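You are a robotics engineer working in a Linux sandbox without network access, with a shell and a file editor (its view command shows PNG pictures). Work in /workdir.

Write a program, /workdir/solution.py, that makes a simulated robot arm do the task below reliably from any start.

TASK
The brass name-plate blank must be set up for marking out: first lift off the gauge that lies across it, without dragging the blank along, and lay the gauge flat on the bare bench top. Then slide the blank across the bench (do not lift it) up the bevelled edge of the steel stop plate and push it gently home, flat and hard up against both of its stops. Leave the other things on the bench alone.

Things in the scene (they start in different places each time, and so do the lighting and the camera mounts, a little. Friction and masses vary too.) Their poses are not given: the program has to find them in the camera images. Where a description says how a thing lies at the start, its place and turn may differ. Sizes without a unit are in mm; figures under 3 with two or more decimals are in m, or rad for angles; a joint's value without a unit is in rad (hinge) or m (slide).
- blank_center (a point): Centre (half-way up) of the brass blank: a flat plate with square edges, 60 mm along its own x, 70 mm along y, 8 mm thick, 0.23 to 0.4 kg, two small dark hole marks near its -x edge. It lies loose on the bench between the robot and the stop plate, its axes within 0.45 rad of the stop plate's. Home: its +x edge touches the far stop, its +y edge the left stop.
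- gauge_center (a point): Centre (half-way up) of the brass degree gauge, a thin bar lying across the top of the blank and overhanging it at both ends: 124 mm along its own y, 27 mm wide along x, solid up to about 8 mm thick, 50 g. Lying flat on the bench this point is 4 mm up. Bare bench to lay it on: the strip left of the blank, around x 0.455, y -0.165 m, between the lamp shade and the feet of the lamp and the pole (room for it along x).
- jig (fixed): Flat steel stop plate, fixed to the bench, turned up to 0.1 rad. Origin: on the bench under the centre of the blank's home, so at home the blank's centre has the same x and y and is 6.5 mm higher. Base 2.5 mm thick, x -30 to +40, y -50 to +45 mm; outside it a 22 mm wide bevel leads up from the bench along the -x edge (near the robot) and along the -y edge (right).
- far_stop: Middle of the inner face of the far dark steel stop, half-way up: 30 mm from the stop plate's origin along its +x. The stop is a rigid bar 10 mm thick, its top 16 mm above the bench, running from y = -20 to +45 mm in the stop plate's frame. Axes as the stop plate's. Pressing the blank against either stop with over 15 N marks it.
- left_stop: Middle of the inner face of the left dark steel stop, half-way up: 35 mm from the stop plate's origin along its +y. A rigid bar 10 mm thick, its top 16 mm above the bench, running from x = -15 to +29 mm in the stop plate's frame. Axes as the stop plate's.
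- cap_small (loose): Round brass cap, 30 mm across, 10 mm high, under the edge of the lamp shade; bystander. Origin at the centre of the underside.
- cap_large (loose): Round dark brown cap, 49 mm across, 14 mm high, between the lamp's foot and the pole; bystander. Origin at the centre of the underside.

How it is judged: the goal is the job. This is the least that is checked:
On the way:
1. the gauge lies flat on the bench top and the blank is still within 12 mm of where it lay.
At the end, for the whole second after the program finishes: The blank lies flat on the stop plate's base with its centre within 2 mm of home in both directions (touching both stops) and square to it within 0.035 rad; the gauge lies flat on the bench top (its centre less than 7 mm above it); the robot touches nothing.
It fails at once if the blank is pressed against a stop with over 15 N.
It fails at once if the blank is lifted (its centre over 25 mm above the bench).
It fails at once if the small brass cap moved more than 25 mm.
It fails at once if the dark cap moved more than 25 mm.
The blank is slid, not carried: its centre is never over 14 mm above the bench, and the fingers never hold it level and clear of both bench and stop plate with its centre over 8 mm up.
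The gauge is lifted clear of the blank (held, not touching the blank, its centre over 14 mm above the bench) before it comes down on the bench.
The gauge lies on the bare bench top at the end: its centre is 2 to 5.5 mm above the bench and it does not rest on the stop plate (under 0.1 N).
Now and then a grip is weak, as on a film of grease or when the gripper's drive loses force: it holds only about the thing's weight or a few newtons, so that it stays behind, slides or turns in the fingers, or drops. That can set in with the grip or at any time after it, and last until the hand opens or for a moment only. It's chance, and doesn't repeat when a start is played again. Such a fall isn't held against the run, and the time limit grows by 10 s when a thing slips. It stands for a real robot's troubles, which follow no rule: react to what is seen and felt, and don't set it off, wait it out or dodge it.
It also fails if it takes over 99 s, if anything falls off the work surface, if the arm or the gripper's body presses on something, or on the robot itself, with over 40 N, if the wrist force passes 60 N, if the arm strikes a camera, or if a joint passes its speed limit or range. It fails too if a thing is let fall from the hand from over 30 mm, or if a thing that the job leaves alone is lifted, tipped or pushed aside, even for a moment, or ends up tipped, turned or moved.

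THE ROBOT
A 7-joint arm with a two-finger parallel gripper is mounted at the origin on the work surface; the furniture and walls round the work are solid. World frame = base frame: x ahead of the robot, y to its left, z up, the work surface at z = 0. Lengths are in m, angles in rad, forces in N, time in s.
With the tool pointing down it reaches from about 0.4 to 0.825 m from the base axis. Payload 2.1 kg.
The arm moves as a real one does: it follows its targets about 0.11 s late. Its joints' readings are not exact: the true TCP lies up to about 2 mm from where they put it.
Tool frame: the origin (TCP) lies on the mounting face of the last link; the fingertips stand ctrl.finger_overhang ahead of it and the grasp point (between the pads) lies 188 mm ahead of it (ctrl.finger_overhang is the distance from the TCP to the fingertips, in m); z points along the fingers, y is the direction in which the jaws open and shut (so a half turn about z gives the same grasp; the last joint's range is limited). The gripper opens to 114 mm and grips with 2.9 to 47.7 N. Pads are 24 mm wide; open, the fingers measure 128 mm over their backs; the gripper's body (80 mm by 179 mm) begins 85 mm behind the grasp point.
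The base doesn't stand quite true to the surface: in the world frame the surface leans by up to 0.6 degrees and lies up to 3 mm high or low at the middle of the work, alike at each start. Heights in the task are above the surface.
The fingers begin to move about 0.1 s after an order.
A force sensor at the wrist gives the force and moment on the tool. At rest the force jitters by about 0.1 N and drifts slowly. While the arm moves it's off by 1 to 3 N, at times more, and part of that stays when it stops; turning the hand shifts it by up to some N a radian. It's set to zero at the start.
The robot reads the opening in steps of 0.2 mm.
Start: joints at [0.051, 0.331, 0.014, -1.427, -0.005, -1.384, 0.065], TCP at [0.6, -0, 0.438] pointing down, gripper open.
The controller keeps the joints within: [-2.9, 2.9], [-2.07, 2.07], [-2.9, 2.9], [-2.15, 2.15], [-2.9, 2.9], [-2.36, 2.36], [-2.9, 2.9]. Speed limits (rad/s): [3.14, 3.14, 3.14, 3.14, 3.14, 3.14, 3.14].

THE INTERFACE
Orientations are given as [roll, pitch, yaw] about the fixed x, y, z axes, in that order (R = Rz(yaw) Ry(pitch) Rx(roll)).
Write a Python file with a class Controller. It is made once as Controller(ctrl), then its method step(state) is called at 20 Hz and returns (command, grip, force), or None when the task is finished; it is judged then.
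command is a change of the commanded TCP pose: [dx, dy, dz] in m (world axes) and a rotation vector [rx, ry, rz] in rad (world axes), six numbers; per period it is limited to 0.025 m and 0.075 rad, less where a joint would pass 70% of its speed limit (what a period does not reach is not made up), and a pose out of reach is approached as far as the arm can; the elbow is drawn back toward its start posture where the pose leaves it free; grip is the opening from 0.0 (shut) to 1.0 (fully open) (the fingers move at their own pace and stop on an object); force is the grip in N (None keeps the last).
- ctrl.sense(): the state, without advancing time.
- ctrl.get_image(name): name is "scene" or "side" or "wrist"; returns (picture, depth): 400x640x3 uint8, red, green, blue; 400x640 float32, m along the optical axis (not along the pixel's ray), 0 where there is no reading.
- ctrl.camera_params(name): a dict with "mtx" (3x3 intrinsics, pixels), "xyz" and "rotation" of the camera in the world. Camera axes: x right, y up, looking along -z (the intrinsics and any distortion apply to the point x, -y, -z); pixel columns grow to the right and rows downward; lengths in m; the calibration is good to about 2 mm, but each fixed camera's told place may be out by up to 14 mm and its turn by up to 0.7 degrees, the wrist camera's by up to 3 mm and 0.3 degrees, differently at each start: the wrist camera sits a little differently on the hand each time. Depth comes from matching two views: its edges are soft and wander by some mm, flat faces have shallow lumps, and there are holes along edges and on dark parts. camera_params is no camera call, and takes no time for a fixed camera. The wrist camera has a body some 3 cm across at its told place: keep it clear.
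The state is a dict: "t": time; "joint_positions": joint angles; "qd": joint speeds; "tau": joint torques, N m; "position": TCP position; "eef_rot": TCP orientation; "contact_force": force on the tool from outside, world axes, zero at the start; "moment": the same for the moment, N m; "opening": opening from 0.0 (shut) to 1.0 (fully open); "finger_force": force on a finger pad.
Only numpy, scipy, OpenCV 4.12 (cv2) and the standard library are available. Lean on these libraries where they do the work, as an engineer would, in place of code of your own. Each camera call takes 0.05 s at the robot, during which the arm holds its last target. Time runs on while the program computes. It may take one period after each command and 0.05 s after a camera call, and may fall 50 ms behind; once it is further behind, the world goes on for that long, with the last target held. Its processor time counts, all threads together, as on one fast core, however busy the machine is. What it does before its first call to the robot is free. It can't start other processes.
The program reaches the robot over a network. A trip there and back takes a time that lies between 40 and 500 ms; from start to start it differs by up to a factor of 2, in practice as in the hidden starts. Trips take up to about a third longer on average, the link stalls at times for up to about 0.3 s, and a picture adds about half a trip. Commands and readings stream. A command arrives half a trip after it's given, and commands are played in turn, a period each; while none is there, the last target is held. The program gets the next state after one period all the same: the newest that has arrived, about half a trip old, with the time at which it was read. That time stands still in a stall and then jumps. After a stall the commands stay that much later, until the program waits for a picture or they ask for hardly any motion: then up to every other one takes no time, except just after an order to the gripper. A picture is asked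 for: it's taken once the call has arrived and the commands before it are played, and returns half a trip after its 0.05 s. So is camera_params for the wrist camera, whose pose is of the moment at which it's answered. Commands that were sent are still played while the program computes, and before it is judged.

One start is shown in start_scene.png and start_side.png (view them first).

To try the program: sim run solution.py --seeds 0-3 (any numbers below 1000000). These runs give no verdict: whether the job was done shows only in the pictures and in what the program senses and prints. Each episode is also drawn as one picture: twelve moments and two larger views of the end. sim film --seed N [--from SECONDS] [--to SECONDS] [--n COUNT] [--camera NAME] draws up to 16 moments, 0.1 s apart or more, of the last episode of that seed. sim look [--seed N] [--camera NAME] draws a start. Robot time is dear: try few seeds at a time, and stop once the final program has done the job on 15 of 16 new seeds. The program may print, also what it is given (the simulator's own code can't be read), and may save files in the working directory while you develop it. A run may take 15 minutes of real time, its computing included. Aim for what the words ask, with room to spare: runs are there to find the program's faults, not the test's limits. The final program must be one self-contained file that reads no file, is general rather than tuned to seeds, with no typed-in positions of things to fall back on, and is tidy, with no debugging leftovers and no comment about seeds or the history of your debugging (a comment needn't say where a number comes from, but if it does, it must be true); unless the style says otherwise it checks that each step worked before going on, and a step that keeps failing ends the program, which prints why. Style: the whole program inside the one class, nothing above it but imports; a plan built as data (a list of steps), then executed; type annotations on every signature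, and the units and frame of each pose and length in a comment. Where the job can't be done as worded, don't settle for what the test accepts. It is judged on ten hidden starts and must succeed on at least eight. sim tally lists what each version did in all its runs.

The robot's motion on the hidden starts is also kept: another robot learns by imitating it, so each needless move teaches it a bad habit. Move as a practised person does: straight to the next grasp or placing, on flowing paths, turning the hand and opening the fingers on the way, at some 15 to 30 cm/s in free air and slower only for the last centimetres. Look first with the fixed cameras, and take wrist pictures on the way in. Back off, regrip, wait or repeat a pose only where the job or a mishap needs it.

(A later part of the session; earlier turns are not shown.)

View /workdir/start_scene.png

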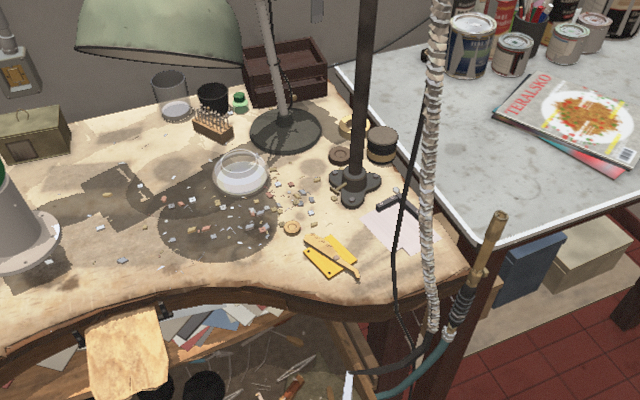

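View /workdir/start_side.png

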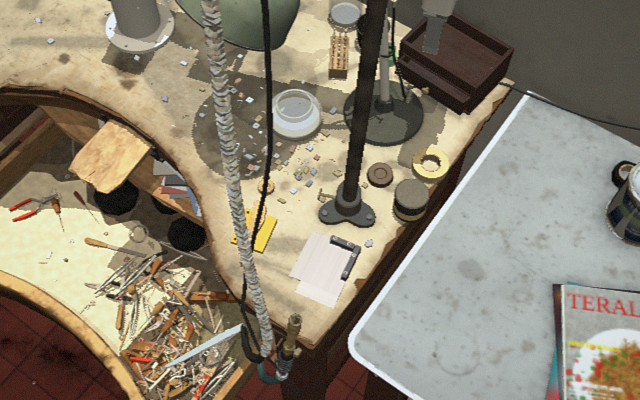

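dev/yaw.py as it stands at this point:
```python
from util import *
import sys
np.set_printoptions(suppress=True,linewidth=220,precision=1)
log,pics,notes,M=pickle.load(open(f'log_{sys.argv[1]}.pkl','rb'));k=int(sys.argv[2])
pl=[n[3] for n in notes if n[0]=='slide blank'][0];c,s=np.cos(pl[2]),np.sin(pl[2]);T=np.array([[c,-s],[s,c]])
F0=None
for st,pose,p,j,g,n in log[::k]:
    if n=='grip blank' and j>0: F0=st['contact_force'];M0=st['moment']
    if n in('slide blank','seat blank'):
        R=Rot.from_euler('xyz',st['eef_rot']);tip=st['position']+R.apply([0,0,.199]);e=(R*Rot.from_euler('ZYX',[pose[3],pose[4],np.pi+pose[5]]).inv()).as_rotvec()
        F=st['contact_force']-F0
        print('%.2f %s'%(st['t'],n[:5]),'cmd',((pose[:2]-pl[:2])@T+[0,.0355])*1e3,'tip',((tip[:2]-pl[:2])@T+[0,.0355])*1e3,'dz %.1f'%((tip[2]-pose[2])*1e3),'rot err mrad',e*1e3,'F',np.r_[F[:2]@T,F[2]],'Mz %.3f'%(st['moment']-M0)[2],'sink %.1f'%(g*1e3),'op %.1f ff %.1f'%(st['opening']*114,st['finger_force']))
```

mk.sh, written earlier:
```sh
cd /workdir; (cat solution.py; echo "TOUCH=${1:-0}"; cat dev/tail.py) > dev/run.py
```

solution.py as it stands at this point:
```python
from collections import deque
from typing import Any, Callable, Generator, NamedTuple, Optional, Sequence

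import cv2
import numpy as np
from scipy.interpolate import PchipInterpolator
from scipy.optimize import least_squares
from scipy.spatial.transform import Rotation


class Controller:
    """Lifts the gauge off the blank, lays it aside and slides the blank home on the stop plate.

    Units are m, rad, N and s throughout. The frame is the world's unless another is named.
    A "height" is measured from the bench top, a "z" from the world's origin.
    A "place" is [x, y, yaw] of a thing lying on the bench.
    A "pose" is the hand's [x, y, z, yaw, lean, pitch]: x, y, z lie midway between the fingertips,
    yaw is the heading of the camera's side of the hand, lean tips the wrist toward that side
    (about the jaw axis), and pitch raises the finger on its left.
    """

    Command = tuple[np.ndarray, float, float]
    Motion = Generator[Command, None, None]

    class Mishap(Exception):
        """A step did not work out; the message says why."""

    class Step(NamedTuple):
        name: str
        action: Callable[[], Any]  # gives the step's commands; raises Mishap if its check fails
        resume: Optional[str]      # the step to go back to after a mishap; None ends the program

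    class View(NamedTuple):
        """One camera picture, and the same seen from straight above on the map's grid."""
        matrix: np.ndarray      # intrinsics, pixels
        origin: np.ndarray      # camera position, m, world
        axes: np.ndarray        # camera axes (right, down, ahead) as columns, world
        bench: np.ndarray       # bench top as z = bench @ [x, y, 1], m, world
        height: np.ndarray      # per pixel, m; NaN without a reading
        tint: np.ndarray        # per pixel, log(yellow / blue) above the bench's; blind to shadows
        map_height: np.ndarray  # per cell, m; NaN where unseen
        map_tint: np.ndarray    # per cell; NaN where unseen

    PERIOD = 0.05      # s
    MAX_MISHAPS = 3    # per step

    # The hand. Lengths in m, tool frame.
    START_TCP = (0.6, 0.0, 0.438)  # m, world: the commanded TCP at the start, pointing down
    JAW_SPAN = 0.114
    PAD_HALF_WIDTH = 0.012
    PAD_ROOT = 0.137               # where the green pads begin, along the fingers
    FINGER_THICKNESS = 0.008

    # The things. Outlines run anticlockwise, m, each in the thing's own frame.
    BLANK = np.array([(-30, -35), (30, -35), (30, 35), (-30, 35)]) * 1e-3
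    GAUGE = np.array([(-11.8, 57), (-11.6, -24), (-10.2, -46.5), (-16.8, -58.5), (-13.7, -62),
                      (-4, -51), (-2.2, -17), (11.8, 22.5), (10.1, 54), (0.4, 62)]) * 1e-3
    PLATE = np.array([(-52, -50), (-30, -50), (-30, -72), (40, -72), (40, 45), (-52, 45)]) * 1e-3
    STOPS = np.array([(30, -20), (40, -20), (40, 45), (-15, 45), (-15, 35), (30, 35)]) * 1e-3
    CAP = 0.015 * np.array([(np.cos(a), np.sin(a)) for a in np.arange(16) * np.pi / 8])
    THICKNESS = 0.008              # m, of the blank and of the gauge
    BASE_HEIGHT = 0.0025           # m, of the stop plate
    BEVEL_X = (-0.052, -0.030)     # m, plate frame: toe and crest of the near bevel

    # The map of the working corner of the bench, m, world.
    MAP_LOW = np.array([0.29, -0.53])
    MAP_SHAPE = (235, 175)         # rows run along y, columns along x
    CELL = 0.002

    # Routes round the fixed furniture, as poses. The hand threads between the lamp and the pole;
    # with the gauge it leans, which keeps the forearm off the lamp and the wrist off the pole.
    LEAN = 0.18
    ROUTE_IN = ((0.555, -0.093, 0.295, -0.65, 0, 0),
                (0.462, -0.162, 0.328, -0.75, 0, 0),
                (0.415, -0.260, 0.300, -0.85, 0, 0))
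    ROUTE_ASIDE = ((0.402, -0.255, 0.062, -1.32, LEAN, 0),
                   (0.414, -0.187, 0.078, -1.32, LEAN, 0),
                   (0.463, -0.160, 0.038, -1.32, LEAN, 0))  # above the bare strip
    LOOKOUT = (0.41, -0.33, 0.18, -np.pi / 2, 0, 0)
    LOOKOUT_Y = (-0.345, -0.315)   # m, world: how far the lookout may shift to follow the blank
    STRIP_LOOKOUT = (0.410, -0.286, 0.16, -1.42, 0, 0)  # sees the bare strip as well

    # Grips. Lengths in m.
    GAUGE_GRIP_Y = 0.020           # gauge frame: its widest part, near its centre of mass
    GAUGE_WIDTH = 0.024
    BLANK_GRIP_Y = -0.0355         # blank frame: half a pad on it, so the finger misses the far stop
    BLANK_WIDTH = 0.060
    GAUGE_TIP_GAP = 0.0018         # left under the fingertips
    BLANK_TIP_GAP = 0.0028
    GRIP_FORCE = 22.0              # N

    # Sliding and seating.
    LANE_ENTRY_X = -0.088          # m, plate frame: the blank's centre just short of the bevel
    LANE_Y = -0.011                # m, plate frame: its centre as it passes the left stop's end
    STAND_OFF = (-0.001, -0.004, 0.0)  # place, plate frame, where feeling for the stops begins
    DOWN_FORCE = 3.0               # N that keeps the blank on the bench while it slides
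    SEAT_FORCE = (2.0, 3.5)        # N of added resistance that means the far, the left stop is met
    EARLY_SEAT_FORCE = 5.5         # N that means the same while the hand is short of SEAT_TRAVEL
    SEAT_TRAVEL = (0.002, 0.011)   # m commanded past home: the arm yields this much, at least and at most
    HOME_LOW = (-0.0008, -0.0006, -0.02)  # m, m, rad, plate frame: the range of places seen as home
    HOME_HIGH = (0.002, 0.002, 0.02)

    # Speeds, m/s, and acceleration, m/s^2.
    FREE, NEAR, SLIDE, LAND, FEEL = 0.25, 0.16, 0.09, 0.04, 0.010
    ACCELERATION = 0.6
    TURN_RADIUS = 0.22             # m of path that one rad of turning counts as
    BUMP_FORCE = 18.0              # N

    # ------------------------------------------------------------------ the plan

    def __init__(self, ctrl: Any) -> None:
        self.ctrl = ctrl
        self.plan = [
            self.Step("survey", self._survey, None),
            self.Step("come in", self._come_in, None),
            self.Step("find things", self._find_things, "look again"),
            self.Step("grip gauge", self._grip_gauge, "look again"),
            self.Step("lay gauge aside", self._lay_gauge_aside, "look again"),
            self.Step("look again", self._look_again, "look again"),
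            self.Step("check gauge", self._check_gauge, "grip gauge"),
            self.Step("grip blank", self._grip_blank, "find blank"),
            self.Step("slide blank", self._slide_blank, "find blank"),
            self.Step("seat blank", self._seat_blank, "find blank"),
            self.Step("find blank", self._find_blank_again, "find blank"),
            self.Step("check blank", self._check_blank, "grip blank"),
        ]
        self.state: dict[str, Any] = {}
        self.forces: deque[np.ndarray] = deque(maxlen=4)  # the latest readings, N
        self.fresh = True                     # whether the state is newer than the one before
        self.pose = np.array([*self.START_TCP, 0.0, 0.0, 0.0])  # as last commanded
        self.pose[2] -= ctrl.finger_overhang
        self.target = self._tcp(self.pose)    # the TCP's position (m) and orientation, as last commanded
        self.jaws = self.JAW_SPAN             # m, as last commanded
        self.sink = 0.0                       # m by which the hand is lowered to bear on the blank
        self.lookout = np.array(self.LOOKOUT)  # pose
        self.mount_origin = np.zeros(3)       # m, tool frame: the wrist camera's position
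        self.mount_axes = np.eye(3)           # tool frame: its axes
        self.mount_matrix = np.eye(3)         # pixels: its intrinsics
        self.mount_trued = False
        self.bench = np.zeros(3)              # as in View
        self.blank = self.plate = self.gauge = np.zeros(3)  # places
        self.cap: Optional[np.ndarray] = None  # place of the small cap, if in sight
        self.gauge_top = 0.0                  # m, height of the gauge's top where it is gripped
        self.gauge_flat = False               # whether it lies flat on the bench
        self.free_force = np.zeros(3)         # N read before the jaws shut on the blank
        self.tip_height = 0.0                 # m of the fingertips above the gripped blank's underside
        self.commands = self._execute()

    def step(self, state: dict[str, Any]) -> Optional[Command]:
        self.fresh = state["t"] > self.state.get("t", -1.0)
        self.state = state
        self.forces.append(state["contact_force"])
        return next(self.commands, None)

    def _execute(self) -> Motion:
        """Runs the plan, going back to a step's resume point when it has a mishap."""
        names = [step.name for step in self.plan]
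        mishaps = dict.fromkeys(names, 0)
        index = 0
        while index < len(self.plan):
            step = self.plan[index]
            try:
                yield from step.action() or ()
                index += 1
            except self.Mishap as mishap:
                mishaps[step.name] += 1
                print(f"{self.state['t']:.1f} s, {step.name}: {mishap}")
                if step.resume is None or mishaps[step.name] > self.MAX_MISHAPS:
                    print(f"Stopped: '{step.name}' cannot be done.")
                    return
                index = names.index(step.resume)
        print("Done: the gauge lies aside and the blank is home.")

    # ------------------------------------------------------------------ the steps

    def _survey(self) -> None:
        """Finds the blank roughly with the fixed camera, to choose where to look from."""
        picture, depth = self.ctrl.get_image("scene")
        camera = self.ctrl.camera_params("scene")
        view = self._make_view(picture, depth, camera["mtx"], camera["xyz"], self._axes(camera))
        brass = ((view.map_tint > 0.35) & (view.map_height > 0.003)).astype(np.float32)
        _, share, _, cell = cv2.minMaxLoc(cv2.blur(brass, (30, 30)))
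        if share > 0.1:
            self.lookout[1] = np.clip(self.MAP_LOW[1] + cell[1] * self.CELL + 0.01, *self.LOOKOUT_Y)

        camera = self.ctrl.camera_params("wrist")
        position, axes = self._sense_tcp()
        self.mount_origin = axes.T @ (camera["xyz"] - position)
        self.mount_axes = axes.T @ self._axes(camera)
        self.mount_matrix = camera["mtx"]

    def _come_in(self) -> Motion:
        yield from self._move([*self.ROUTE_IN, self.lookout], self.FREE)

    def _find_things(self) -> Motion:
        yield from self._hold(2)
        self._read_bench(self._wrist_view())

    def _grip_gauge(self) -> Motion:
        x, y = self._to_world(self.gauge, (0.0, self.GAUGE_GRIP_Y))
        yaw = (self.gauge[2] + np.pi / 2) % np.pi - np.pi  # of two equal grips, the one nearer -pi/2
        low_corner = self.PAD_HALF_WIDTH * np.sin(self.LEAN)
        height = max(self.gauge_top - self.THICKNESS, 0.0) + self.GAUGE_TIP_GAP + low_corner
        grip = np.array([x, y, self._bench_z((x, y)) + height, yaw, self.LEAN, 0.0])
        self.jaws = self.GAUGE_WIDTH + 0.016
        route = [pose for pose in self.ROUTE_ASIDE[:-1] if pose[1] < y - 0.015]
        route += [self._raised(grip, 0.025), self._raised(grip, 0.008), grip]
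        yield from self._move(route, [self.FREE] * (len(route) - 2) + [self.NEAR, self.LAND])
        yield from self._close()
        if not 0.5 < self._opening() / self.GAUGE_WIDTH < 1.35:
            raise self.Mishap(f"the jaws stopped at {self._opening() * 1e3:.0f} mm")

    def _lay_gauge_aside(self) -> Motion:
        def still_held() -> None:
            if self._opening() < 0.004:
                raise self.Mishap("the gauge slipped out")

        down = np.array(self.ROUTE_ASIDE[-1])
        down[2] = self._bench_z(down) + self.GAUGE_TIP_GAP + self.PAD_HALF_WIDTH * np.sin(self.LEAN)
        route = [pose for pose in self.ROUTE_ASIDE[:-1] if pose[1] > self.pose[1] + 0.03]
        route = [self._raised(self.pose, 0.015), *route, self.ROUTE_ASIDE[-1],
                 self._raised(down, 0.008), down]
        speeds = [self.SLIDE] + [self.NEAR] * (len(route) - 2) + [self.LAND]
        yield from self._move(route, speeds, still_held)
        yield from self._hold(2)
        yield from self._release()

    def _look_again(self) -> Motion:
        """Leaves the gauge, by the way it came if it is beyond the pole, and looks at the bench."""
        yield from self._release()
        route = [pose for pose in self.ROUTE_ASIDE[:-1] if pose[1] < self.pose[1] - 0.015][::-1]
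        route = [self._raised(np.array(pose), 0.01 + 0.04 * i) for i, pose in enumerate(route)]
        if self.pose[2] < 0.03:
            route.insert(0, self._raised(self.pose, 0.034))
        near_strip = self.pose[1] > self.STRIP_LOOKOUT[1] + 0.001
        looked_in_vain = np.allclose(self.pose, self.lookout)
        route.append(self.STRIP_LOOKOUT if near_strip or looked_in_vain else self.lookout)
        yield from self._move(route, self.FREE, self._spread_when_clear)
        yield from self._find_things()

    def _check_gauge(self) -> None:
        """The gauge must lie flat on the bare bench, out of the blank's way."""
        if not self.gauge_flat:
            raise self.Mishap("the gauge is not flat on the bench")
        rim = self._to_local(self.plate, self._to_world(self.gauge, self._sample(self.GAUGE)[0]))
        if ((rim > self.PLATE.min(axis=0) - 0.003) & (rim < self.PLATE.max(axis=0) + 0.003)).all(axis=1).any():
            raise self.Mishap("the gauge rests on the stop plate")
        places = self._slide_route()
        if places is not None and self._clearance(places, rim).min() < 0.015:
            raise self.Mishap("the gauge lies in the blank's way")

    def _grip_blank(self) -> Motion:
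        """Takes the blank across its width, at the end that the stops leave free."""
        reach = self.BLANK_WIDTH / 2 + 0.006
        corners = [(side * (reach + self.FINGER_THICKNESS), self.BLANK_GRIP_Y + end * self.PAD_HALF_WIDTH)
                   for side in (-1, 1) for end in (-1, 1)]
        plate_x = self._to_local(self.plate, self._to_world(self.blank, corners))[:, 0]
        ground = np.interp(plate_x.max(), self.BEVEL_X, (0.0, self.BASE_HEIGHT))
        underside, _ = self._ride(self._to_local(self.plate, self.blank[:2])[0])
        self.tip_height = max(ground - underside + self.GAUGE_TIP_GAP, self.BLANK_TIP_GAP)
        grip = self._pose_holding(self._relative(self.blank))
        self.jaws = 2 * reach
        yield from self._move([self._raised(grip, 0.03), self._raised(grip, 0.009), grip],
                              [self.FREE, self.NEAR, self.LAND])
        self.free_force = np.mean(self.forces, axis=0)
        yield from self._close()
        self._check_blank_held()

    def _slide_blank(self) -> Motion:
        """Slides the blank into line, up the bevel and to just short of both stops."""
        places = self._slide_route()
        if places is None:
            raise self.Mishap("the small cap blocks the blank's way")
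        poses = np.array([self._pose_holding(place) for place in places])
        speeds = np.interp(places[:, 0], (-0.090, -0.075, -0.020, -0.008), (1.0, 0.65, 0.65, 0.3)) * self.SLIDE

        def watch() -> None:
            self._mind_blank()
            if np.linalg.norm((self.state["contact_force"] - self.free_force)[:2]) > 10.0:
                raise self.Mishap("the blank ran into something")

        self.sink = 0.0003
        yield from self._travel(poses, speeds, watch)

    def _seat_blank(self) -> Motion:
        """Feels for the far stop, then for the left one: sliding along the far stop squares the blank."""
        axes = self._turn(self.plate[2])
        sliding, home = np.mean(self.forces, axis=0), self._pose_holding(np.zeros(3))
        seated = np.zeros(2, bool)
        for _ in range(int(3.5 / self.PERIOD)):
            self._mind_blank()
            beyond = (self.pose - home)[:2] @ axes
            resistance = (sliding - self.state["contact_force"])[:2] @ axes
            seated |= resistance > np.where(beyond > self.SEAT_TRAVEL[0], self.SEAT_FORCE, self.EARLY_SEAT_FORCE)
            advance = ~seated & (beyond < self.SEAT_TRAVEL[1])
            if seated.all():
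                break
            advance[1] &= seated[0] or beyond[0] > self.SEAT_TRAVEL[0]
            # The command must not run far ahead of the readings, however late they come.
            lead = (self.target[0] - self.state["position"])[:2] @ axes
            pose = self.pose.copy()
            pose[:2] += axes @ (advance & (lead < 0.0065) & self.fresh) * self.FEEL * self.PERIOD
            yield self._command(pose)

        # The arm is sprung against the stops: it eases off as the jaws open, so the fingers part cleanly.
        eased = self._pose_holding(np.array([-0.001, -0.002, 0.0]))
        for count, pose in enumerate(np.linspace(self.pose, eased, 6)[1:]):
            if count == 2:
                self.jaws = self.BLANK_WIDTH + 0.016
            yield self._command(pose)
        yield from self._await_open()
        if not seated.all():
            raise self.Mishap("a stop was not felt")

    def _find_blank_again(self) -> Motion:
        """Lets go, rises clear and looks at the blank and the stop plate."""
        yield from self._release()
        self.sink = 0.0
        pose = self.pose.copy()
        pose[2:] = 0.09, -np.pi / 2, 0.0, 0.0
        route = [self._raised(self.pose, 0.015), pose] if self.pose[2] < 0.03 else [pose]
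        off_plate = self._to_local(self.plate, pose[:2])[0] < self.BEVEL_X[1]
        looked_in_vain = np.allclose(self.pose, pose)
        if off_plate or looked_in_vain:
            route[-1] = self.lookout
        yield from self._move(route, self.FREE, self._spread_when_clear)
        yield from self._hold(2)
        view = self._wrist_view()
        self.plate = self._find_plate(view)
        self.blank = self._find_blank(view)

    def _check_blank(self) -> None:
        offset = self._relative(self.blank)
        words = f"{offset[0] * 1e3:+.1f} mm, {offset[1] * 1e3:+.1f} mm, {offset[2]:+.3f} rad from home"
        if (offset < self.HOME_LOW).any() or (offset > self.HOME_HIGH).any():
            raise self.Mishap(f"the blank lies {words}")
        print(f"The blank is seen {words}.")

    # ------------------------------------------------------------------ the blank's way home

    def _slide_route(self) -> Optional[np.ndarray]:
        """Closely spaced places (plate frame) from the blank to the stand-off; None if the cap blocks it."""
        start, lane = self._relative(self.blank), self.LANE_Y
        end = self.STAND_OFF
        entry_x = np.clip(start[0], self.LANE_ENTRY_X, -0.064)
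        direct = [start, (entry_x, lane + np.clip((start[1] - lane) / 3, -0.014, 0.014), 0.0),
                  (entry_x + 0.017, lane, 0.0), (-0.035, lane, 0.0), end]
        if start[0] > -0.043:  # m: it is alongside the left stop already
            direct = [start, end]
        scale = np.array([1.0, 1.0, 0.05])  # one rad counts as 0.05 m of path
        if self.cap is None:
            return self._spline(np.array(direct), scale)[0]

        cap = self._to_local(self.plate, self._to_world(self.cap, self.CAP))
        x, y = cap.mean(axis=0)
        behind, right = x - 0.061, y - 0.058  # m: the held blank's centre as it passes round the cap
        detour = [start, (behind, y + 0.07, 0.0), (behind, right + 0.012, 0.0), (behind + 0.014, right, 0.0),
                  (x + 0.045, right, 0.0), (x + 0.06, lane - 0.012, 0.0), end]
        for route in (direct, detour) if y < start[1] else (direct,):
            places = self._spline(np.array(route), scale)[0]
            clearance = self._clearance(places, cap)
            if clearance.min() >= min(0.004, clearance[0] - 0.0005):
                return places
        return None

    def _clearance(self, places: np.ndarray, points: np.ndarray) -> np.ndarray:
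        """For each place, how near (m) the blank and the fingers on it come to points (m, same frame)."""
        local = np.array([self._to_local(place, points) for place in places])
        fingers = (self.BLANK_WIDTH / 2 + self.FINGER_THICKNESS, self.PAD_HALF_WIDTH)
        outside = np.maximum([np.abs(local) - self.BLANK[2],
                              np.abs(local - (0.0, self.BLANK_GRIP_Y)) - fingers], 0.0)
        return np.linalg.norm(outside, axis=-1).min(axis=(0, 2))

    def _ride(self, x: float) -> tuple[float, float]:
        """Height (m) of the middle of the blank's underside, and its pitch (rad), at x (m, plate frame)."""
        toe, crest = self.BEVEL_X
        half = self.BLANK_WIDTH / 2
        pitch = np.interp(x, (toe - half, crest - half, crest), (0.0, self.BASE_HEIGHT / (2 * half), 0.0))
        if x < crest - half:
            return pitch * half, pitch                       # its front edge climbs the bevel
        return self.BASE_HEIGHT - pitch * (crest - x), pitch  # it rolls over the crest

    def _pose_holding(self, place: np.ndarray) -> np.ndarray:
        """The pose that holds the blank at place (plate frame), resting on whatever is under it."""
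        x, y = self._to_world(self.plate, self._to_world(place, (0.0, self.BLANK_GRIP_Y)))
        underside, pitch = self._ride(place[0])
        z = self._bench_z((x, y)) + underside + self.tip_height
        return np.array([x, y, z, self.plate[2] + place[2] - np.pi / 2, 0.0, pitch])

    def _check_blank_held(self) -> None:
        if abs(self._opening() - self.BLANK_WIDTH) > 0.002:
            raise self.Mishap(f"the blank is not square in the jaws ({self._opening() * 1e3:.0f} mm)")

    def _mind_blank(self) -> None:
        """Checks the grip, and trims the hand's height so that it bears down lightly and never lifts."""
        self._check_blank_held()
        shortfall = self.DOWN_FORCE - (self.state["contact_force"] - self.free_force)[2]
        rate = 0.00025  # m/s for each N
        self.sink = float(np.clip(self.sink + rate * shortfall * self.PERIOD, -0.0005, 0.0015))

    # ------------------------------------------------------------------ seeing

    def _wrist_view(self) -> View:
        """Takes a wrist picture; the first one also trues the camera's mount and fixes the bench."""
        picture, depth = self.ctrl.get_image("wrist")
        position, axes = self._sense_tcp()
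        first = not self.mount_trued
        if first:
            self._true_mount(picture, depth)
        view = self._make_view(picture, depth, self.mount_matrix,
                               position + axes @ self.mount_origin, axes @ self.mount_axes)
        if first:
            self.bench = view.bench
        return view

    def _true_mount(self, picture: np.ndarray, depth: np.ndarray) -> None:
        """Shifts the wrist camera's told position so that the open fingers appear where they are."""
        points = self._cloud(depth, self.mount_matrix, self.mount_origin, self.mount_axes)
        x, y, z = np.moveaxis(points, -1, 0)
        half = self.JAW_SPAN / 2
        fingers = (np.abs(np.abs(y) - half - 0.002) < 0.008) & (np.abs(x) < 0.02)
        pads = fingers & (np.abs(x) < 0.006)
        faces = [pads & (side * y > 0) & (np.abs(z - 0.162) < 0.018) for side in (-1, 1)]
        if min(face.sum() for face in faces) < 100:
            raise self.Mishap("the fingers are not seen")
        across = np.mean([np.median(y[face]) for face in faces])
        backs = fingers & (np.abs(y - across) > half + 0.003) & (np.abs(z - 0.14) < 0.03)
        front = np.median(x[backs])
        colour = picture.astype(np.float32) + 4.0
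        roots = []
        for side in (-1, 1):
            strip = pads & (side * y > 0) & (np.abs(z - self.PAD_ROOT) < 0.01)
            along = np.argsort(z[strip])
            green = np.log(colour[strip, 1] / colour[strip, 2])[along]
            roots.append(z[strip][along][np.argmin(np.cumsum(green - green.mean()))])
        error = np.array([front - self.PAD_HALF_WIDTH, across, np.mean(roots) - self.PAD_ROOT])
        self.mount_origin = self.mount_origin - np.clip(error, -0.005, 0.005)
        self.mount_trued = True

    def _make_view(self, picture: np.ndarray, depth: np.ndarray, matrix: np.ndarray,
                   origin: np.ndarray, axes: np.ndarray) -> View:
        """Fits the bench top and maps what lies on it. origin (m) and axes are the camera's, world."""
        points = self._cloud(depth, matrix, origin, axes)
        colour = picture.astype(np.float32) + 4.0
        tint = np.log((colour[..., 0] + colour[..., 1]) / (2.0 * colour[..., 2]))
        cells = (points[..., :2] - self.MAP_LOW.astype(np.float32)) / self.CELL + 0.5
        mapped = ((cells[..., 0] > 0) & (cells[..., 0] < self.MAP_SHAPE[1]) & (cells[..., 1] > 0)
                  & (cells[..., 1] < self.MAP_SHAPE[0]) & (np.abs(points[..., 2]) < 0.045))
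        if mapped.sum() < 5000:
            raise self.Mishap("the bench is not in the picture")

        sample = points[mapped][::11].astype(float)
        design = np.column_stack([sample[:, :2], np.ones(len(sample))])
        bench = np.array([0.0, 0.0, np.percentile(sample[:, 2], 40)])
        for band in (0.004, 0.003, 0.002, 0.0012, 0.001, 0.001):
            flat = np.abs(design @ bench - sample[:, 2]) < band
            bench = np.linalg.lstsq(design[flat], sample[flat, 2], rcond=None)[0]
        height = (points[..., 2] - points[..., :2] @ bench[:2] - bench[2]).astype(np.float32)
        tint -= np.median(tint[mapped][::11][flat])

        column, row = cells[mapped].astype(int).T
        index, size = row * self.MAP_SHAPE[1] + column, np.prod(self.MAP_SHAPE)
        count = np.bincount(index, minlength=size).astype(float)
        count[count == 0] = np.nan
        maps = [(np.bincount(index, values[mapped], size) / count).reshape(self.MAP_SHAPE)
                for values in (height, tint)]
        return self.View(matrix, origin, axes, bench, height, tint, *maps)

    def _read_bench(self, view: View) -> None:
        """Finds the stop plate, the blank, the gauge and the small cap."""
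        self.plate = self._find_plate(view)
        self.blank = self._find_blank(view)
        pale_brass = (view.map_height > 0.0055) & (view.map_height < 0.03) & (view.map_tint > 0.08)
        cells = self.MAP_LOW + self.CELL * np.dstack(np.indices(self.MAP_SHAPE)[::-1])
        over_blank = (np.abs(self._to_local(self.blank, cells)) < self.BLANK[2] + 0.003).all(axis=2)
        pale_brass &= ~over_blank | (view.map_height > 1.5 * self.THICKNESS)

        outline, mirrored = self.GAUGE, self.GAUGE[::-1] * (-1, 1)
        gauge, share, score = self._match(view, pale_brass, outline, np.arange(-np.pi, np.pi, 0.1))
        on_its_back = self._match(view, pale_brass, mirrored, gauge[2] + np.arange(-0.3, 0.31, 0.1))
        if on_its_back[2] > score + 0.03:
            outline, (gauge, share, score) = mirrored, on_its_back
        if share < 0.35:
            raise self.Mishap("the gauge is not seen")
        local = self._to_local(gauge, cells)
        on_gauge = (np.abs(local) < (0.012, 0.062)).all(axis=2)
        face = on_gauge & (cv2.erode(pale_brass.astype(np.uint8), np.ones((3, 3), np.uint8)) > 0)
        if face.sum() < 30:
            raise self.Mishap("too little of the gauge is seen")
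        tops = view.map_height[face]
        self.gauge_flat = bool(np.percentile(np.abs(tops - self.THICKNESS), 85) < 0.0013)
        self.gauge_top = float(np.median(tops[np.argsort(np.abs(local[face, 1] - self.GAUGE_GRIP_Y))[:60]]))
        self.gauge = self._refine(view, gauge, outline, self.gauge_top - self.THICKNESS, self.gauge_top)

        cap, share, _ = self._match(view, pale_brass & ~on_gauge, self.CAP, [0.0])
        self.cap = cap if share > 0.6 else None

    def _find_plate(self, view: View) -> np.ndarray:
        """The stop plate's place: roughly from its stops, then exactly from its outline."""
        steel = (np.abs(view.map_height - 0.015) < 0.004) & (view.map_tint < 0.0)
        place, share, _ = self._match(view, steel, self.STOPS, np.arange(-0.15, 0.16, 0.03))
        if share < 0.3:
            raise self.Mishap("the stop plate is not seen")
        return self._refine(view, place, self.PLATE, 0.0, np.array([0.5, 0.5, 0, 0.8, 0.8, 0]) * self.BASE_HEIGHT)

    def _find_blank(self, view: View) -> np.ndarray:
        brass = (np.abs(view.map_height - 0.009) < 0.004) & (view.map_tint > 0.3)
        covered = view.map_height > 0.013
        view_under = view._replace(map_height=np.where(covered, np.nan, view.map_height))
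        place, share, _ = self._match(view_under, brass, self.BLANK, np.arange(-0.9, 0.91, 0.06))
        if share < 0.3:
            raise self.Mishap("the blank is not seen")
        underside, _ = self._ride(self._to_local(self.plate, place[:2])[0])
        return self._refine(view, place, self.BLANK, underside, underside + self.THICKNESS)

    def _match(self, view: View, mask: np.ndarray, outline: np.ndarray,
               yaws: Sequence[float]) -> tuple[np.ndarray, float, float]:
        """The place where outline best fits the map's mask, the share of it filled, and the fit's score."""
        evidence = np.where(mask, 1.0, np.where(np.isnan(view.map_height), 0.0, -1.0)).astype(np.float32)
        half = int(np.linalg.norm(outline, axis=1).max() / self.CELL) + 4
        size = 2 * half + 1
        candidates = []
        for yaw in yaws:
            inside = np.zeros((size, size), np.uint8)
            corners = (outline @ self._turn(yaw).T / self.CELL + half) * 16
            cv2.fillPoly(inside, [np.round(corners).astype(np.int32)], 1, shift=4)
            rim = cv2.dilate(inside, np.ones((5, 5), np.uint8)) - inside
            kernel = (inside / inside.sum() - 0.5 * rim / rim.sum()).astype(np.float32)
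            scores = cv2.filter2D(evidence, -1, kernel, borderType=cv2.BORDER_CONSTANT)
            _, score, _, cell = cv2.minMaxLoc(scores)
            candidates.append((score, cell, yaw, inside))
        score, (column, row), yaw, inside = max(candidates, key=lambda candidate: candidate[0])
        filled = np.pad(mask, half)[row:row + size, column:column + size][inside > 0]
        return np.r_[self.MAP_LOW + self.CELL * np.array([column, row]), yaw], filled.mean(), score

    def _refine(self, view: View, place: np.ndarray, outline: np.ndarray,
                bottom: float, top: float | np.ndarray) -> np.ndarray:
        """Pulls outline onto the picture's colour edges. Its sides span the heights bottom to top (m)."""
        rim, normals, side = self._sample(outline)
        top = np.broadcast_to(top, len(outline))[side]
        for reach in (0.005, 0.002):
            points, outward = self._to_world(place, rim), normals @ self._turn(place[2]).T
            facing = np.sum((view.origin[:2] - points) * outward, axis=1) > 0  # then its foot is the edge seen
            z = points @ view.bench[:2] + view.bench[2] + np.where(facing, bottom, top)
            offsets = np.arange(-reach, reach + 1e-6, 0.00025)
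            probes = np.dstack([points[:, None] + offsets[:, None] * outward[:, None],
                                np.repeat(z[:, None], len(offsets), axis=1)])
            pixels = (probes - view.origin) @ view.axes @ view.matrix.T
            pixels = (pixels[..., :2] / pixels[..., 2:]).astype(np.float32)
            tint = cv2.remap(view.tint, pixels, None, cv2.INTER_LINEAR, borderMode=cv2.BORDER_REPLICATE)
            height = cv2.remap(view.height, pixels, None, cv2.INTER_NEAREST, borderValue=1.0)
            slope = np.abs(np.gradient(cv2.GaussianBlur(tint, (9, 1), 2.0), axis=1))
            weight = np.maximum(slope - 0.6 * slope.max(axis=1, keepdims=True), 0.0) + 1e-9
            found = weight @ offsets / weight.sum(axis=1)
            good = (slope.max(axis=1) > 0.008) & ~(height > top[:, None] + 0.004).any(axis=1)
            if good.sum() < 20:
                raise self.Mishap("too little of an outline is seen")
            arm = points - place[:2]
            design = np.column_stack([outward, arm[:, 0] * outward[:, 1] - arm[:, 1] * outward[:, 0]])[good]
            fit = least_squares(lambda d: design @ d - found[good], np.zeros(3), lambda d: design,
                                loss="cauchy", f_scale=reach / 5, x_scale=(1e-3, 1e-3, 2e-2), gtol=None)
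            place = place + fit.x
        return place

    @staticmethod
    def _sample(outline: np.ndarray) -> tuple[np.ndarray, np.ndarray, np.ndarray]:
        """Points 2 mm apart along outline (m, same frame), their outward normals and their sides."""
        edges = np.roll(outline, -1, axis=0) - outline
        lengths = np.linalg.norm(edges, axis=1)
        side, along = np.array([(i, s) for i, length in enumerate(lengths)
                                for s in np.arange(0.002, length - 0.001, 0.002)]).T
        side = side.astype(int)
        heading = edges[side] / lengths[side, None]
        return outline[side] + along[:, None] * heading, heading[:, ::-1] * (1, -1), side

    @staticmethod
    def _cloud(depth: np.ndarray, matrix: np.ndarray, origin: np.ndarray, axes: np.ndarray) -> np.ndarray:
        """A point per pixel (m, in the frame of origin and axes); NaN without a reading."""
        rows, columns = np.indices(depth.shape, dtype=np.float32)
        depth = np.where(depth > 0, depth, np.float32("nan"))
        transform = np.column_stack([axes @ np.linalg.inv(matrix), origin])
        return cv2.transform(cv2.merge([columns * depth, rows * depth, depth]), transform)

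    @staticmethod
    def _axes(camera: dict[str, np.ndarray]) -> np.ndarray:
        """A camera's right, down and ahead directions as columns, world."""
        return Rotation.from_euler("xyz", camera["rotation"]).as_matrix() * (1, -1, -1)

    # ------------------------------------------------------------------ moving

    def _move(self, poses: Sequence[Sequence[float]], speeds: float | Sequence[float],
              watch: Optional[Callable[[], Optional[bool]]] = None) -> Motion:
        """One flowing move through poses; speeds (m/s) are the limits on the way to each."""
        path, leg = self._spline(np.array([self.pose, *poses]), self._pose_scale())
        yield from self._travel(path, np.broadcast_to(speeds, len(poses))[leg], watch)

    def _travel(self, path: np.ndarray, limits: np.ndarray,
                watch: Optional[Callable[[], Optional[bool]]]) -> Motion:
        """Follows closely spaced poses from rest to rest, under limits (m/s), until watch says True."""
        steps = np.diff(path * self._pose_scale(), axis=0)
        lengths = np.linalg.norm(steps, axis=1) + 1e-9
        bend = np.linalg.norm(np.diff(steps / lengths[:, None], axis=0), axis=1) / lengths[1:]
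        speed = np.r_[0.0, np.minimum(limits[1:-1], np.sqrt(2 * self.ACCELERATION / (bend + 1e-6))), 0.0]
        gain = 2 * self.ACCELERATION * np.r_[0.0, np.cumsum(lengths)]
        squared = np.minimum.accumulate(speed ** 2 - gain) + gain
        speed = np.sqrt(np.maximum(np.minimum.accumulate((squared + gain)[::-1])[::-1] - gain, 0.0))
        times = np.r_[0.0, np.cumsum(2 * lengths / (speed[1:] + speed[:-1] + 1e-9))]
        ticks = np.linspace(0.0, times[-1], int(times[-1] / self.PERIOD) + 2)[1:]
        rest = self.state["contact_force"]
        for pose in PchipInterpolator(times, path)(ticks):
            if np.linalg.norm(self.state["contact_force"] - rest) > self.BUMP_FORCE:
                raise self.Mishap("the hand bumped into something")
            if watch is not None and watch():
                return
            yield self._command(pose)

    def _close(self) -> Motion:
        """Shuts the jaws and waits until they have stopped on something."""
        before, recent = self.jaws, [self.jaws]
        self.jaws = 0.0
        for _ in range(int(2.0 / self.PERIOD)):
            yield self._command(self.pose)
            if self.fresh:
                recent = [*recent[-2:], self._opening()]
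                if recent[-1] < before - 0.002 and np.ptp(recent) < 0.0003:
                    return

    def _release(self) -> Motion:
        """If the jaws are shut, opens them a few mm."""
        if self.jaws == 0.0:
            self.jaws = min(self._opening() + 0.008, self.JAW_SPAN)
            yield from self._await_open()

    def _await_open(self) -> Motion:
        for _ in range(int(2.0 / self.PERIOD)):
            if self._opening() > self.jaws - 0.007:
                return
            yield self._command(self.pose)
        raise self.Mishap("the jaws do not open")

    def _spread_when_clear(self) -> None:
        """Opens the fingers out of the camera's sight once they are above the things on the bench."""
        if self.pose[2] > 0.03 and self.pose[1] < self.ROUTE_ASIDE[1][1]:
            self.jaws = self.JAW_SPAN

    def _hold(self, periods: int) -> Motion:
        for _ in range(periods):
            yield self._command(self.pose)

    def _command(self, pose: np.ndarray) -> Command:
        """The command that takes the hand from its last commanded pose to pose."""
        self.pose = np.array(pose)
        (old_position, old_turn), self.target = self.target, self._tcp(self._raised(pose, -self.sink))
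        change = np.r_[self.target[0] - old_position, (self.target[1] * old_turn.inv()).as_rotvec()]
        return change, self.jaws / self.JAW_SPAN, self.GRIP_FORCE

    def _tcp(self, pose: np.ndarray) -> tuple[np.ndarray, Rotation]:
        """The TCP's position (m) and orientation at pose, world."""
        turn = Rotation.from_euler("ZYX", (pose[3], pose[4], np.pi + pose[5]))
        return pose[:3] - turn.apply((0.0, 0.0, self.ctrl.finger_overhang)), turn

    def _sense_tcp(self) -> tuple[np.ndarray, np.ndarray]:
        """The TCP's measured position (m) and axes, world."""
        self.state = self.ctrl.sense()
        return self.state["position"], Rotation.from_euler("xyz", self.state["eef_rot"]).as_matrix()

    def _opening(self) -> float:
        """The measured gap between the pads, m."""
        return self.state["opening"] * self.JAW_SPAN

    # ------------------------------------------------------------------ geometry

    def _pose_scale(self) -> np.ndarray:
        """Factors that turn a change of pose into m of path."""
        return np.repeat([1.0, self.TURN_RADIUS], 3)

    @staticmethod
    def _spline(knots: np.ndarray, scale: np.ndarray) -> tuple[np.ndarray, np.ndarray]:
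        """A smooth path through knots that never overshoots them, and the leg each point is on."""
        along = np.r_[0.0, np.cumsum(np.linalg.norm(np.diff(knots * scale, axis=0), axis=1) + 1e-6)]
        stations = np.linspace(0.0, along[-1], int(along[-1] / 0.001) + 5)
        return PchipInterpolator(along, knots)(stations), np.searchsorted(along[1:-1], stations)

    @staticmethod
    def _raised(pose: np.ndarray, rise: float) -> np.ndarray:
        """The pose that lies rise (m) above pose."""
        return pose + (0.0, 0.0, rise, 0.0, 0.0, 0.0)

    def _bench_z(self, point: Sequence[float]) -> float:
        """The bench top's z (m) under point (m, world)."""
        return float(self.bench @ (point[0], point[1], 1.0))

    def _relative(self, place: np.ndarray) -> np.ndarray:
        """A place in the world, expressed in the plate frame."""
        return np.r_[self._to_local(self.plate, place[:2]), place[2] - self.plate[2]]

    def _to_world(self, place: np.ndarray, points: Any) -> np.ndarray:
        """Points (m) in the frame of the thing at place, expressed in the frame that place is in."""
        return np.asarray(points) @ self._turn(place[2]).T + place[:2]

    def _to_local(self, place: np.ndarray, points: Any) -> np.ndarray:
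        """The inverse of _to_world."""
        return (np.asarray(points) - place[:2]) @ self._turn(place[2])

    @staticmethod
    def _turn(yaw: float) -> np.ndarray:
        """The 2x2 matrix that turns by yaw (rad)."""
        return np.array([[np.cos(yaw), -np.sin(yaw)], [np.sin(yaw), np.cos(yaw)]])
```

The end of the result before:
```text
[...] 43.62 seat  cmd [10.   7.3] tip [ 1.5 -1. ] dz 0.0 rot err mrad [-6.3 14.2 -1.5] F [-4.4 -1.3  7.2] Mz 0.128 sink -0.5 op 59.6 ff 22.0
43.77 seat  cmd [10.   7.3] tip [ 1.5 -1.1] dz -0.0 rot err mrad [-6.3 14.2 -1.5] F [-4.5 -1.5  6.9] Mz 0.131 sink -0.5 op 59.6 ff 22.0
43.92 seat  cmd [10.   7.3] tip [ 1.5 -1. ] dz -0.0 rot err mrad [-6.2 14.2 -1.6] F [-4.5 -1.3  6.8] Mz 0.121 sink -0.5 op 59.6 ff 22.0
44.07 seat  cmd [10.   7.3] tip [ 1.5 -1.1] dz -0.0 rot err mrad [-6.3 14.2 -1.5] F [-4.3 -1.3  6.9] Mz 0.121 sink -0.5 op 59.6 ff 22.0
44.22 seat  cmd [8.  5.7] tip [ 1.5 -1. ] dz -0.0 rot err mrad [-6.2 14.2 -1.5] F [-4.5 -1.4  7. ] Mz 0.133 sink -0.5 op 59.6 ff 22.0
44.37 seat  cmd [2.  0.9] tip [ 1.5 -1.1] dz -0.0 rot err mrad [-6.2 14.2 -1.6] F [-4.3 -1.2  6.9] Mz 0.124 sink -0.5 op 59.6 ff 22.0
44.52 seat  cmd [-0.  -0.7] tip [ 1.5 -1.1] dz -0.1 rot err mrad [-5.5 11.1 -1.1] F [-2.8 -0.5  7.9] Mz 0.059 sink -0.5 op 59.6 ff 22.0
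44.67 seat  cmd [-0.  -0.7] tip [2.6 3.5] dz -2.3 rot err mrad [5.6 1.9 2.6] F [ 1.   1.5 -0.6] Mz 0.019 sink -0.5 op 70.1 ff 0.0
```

```bash
cd /workdir; python - <<'E'
s=open('solution.py').read()
def rep(a,b):
    global s
    assert s.count(a)==1,(a,s.count(a)); s=s.replace(a,b)
def block(a,b,new):
    global s
    i=s.index(a);j=s.index(b,i);s=s[:i]+new+s[j:]
block("    STAND_OFF = ","    HOME_LOW",'''    ALONGSIDE_X = -0.043           # m, plate frame: from here on it is alongside the left stop
    STAND_OFF = (-0.016, -0.003, 0.0)  # place, plate frame, where feeling for the stops begins
    DOWN_FORCE = 3.0               # N that keeps the blank on the bench while it slides
    SEAT_FORCE = np.array([6.0, 4.5])  # N, over the sliding drag, aimed for on the far and the left stop
    YIELD = 0.003                  # m/s of creep for each N that is still missing
    MAX_OVERTRAVEL = 0.014         # m that the springy arm may be commanded past home
''')
rep("FREE, NEAR, SLIDE, LAND, FEEL = 0.25, 0.16, 0.09, 0.04, 0.010","FREE, NEAR, SLIDE, LAND = 0.25, 0.16, 0.09, 0.04")
rep("(-0.090, -0.075, -0.020, -0.008), (1.0, 0.65, 0.65, 0.3))","(-0.090, -0.075, -0.030, -0.018), (1.0, 0.65, 0.65, 0.4))")
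rep("        self.free_force = np.zeros(3)         # N read before the jaws shut on the blank\n","        self.free_force = np.zeros(3)         # N read before the jaws shut on the blank\n        self.sliding_force = np.zeros(3)      # N read while it slides toward the stops\n")
block("        yield from self._travel(poses, speeds, watch)","        yield from self._await_open()",'''        yield from self._travel(poses, speeds, watch)
        came_forward = places[0, 0] < self.ALONGSIDE_X
        self.sliding_force = np.mean(self.forces, axis=0) if came_forward else self.free_force

    def _seat_blank(self) -> Motion:
        """By feel, leads the blank along the left stop into the corner and presses it on both stops."""
        axes, home = self._turn(self.plate[2]), self._pose_holding(np.zeros(3))
        for _ in range(int(4.5 / self.PERIOD)):
            self._mind_blank()
            felt = (self.sliding_force - self.state["contact_force"])[:2] @ axes
            reached = (self._fingertips() - home[:3])[:2] @ axes
            commanded = (self.pose - home)[:2] @ axes
            pressing = felt > 0.7 * self.SEAT_FORCE
            pads_sliding = reached[1] > 0.002  # m: any further and a finger would meet the far stop
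            seated = pressing[0] and reached[0] > -0.0015 and (pressing[1] or pads_sliding)
            if seated:
                break
            speed = self.YIELD * np.clip(self.SEAT_FORCE - felt, -self.SEAT_FORCE, self.SEAT_FORCE)
            speed[(speed > 0.0) & ((commanded > self.MAX_OVERTRAVEL) | (False, pads_sliding))] = 0.0
            pose = self.pose.copy()
            pose[:2] += axes @ speed * self.PERIOD * self.fresh  # it stands still while the link stalls
            yield self._command(pose)

        # The arm is sprung against the stops: it eases off as the jaws open, so the fingers part cleanly.
        eased = self._pose_holding(np.array([-0.001, -0.002, 0.0]))
        for pose in np.linspace(self.pose, eased, 5)[1:]:
            yield self._command(pose)
        self.jaws = self.BLANK_WIDTH + 0.016
''')
rep("        if not seated.all():","        if not seated:")
rep("        if start[0] > -0.043:  # m: it is alongside the left stop already\n","        if start[0] > self.ALONGSIDE_X:\n")
rep("(-0.035, lane, 0.0), end]","(self.ALONGSIDE_X + 0.003, lane, 0.0), end]")
rep("    def _opening(self)",'''    def _fingertips(self) -> np.ndarray:
        """The measured point midway between the fingertips, m, world."""
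        turn = Rotation.from_euler("xyz", self.state["eef_rot"])
        return self.state["position"] + turn.apply((0.0, 0.0, self.ctrl.finger_overhang))

    def _opening(self)''')
open('solution.py','w').write(s)
E
cd dev; sh mk.sh 0; cd ..; sim run dev/run.py --seeds 2,7,9; cd dev; for k in 0.4196_-0.3232 0.4115_-0.2946 0.4228_-0.2867; do echo; python yaw.py $k 3 | grep seat | head -24 | sed 's/rot err mrad \[[^]]*\]//'; done
```

```text
seed 2: ran (20.92 s, 0.62 s of it while the program computed)
  peaks (forces smoothed over 0.04 s; joint_speed as a share of its limit): {'wrist_N': 8.87, 'joint_speed': 0.46}
  printed:
    The blank is seen +0.2 mm, +0.6 mm, +0.006 rad from home.
    Done: the gauge lies aside and the blank is home.
    log 0.4115_-0.2946 survey@0.0 come in@0.3 find things@3.3 grip gauge@3.6 lay gauge aside@5.9 look again@8.9 check gauge@10.8 grip blank@10.8 slide blank@12.9 seat blank@15.7 find blank@18.2 check blank@19.4
seed 7: ran (22.92 s, 0.64 s of it while the program computed)
  peaks (forces smoothed over 0.04 s; joint_speed as a share of its limit): {'wrist_N': 13.05, 'joint_speed': 0.26}
  printed:
    The blank is seen +0.3 mm, +0.3 mm, -0.003 rad from home.
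    Done: the gauge lies aside and the blank is home.
    log 0.4228_-0.2867 survey@0.0 come in@0.2 find things@3.3 grip gauge@3.5 lay gauge aside@5.6 look again@7.9 check gauge@9.8 grip blank@9.8 slide blank@12.0 seat blank@17.4 find blank@20.2 check blank@21.5
seed 9: ran (19.28 s, 0.62 s of it while the program computed)
  peaks (forces smoothed over 0.04 s; joint_speed as a share of its limit): {'wrist_N': 10.01, 'joint_speed': 0.26}
  printed:
    The blank is seen +0.2 mm, +0.6 mm, +0.002 rad from home.
    Done: the gauge lies aside and the blank is home.
    log 0.4196_-0.3232 survey@0.0 come in@0.2 find things@3.2 grip gauge@3.5 lay gauge aside@5.5 look again@8.1 check gauge@10.1 grip blank@10.1 slide blank@12.0 seat blank@14.5 find blank@16.8 check blank@17.8
seed 2 drawn, picture: /workdir/pics/film_31_2.png
seed 7 drawn, picture: /workdir/pics/film_31_7.png
seed 9 drawn, picture: /workdir/pics/film_31_9.png
3 run

14.63 seat  cmd [-13.4  -1. ] tip [-17.5  -4.1] dz -1.1  F [-0.5  0.2  0.1] Mz 0.008 sink 1.2 op 59.2 ff 22.0
14.79 seat  cmd [-10.9   0.8] tip [-14.7  -2.6] dz -1.1  F [-0.9  0.   0.7] Mz 0.015 sink 1.3 op 59.2 ff 22.0
14.93 seat  cmd [-8.6  2.7] tip [-12.6  -1.4] dz -1.1  F [-0.6 -0.1  0.8] Mz -0.008 sink 1.3 op 59.2 ff 22.0
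15.09 seat  cmd [-6.3  4.4] tip [-11.3  -1.3] dz -1.1  F [-1.4 -1.1  0.6] Mz 0.006 sink 1.4 op 59.2 ff 22.0
15.23 seat  cmd [-4.1  5.7] tip [-9.9 -1.2] dz -1.1  F [-1.5 -1.5  1.2] Mz 0.001 sink 1.5 op 59.2 ff 22.0
15.39 seat  cmd [-2.3  6.2] tip [-6.6 -0.6] dz -1.1  F [-2.2 -4.1 -0. ] Mz 0.033 sink 1.5 op 59.4 ff 22.0
15.53 seat  cmd [-0.5  6.3] tip [-4.7  2. ] dz -1.3  F [-2.1 -3.7  1.1] Mz -0.006 sink 1.5 op 59.4 ff 22.0
15.69 seat  cmd [1.5 6.3] tip [-1.5  4.3] dz -1.5  F [-1.8 -4.2  1.2] Mz -0.029 sink 1.5 op 59.6 ff 22.9
15.84 seat  cmd [3.4 6.3] tip [0.3 4.4] dz -1.5  F [-2.  -4.5  1.2] Mz -0.010 sink 1.5 op 59.6 ff 22.9
15.98 seat  cmd [5.1 6.2] tip [1.  4.4] dz -1.6  F [-3.  -3.6  1.9] Mz 0.005 sink 1.5 op 59.6 ff 23.2
16.14 seat  cmd [6.1 6.2] tip [1.1 4.4] dz -1.7  F [-4.  -4.2  1.8] Mz 0.012 sink 1.5 op 59.6 ff 23.2
16.29 seat  cmd [4.8 4.1] tip [1.1 4.4] dz -1.8  F [-4.6 -4.6  1.6] Mz 0.017 sink 1.5 op 59.6 ff 23.4
16.44 seat  cmd [-1. -2.] tip [1.1 4.4] dz -1.8  F [-4.6 -4.9  1.8] Mz 0.026 sink 1.5 op 59.6 ff 23.5
16.59 seat  cmd [-1. -2.] tip [1.  4.3] dz -2.1  F [-2.1 -0.7  4. ] Mz -0.058 sink 1.5 op 59.6 ff 22.9
16.74 seat  cmd [-1. -2.] tip [3.8 4.1] dz -2.8  F [-1.6 -1.8 -0.2] Mz -0.065 sink 1.5 op 67.2 ff 1.0

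15.75 seat  cmd [-14.3  -1.7] tip [-20.   -5.4] dz -0.7  F [-0.8  0.  -0.1] Mz 0.013 sink 0.8 op 59.4 ff 22.0
15.90 seat  cmd [-11.6   0.4] tip [-16.   -3.4] dz -0.7  F [-0.3  0.3  0.4] Mz -0.002 sink 0.9 op 59.4 ff 22.0
16.04 seat  cmd [-9.1  2.2] tip [-13.8  -2. ] dz -0.8  F [-0.9 -0.8  1.1] Mz -0.015 sink 1.0 op 59.4 ff 22.0
16.20 seat  cmd [-6.7  3.9] tip [-11.8  -2.1] dz -0.7  F [-0.8 -1.1  1.2] Mz 0.003 sink 1.0 op 59.4 ff 22.0
16.35 seat  cmd [-4.2  5. ] tip [-8.7 -1.8] dz -0.7  F [-0.  -3.1  0.2] Mz 0.005 sink 1.1 op 59.4 ff 22.0
16.50 seat  cmd [-1.6  5.6] tip [-8.7 -1.8] dz -0.7  F [-1.  -4.5  0.3] Mz -0.010 sink 1.2 op 59.4 ff 22.0
16.65 seat  cmd [0.5 5.1] tip [-6.8 -1.7] dz -0.7  F [-1.6 -6.2  0.3] Mz 0.003 sink 1.3 op 59.4 ff 22.0
16.80 seat  cmd [2.4 4.5] tip [-4.6 -1.7] dz -0.7  F [-2.1 -6.2  0.6] Mz 0.018 sink 1.4 op 59.4 ff 22.0
16.95 seat  cmd [4.4 4. ] tip [-2.3 -1.7] dz -0.7  F [-1.7 -5.6  1.3] Mz 0.002 sink 1.5 op 59.4 ff 22.0
17.10 seat  cmd [6.6 3.9] tip [ 0.  -1.7] dz -0.8  F [-1.6 -4.2  1.4] Mz -0.001 sink 1.5 op 59.4 ff 22.0
17.25 seat  cmd [8.2 3.9] tip [ 1.4 -1.7] dz -0.8  F [-3.2 -4.4  2.8] Mz 0.010 sink 1.5 op 59.4 ff 22.0
17.40 seat  cmd [9.4 4. ] tip [ 1.4 -1.7] dz -0.6  F [-3.9 -4.8  3. ] Mz 0.016 sink 1.5 op 59.4 ff 22.0
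17.55 seat  cmd [10.4  3.9] tip [ 1.4 -1.7] dz -0.6  F [-4.3 -4.9  3.2] Mz 0.021 sink 1.5 op 59.4 ff 22.0
17.70 seat  cmd [4.9 0.9] tip [ 1.4 -1.7] dz -0.5  F [-5.3 -4.6  4.1] Mz 0.031 sink 1.5 op 59.4 ff 22.0
17.85 seat  cmd [-1. -2.] tip [ 1.5 -1.8] dz -0.5  F [-5.9 -4.3  5. ] Mz 0.006 sink 1.5 op 59.4 ff 22.0
18.00 seat  cmd [-1. -2.] tip [ 1.5 -1.9] dz -0.8  F [-1.7 -1.8  6.8] Mz -0.001 sink 1.5 op 59.4 ff 22.0
18.15 seat  cmd [-1. -2.] tip [2.  1.5] dz -2.0  F [-0.3 -1.2  1. ] Mz 0.006 sink 1.5 op 66.8 ff 0.0

17.42 seat  cmd [-15.1  -2.3] tip [-27.7 -14.5] dz -0.1  F [-0.9 -1.6  2.5] Mz -0.003 sink -0.0 op 59.4 ff 22.0
17.57 seat  cmd [-12.6  -0.4] tip [-23.3  -8.2] dz -0.1  F [-0.8 -0.9  1.6] Mz -0.008 sink -0.0 op 59.4 ff 22.0
17.72 seat  cmd [-9.9  1.6] tip [-19.   -3.5] dz -0.0  F [-0.7 -0.6 -0.7] Mz -0.009 sink 0.1 op 59.4 ff 22.0
17.87 seat  cmd [-7.2  3.7] tip [-15.5  -1.4] dz -0.0  F [-0.9 -0.4 -0.6] Mz 0.009 sink 0.2 op 59.4 ff 22.0
18.02 seat  cmd [-4.6  5.7] tip [-13.7  -0.4] dz -0.0  F [-1.1 -1.2  1.2] Mz 0.025 sink 0.3 op 59.4 ff 22.0
18.18 seat  cmd [-2.2  7.7] tip [-10.6  -0.5] dz -0.0  F [-1.3 -1.1  0.8] Mz 0.010 sink 0.3 op 59.4 ff 22.0
18.32 seat  cmd [0.2 9.3] tip [-8.5 -0.5] dz 0.0  F [-1.6 -2.6  0.9] Mz 0.063 sink 0.4 op 59.4 ff 22.0
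18.48 seat  cmd [ 2.4 10.5] tip [-7.9 -0.4] dz 0.1  F [-2.4 -4.2  0.7] Mz 0.092 sink 0.5 op 59.4 ff 22.0
18.62 seat  cmd [ 4.6 10.3] tip [-5.8 -0.4] dz 0.1  F [-2.1 -7.1 -0.5] Mz 0.124 sink 0.6 op 59.4 ff 22.0
18.77 seat  cmd [6.6 9.6] tip [-4.2 -0.4] dz 0.1  F [-2.1 -7.9 -0.6] Mz 0.157 sink 0.7 op 59.4 ff 22.0
18.92 seat  cmd [8.7 8.6] tip [-2.6 -0.4] dz 0.1  F [-2.7 -8.2 -0.2] Mz 0.178 sink 0.8 op 59.4 ff 22.0
19.07 seat  cmd [10.7  7.6] tip [-0.5 -0.4] dz 0.1  F [-2.1 -8.2 -0.4] Mz 0.188 sink 0.9 op 59.4 ff 22.0
19.23 seat  cmd [12.5  6.8] tip [ 0.6 -0.5] dz 0.1  F [-4.  -7.2  1.6] Mz 0.246 sink 1.0 op 59.4 ff 22.0
19.38 seat  cmd [13.4  6.3] tip [ 0.8 -0.4] dz 0.2  F [-4.7 -6.9  2.4] Mz 0.290 sink 1.0 op 59.4 ff 22.0
19.52 seat  cmd [2.6 0.1] tip [ 0.9 -0.4] dz 0.3  F [-7.2 -5.6  4.4] Mz 0.357 sink 1.0 op 59.4 ff 22.0
19.67 seat  cmd [-1. -2.] tip [ 1.  -0.4] dz 0.3  F [-9.4 -4.5  6.6] Mz 0.386 sink 1.0 op 59.4 ff 22.0
19.82 seat  cmd [-1. -2.] tip [ 1.  -0.4] dz 0.3  F [-9.9 -2.6  8.2] Mz 0.384 sink 1.0 op 59.4 ff 22.0
19.97 seat  cmd [-1. -2.] tip [ 0.9 -0.5] dz -0.1  F [-4.1 -0.1  8.5] Mz 0.210 sink 1.0 op 59.4 ff 22.0
20.12 seat  cmd [-1. -2.] tip [2.3 3.2] dz -2.6  F [-0.6  1.1  0.1] Mz -0.070 sink 1.0 op 67.7 ff 3.2
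```

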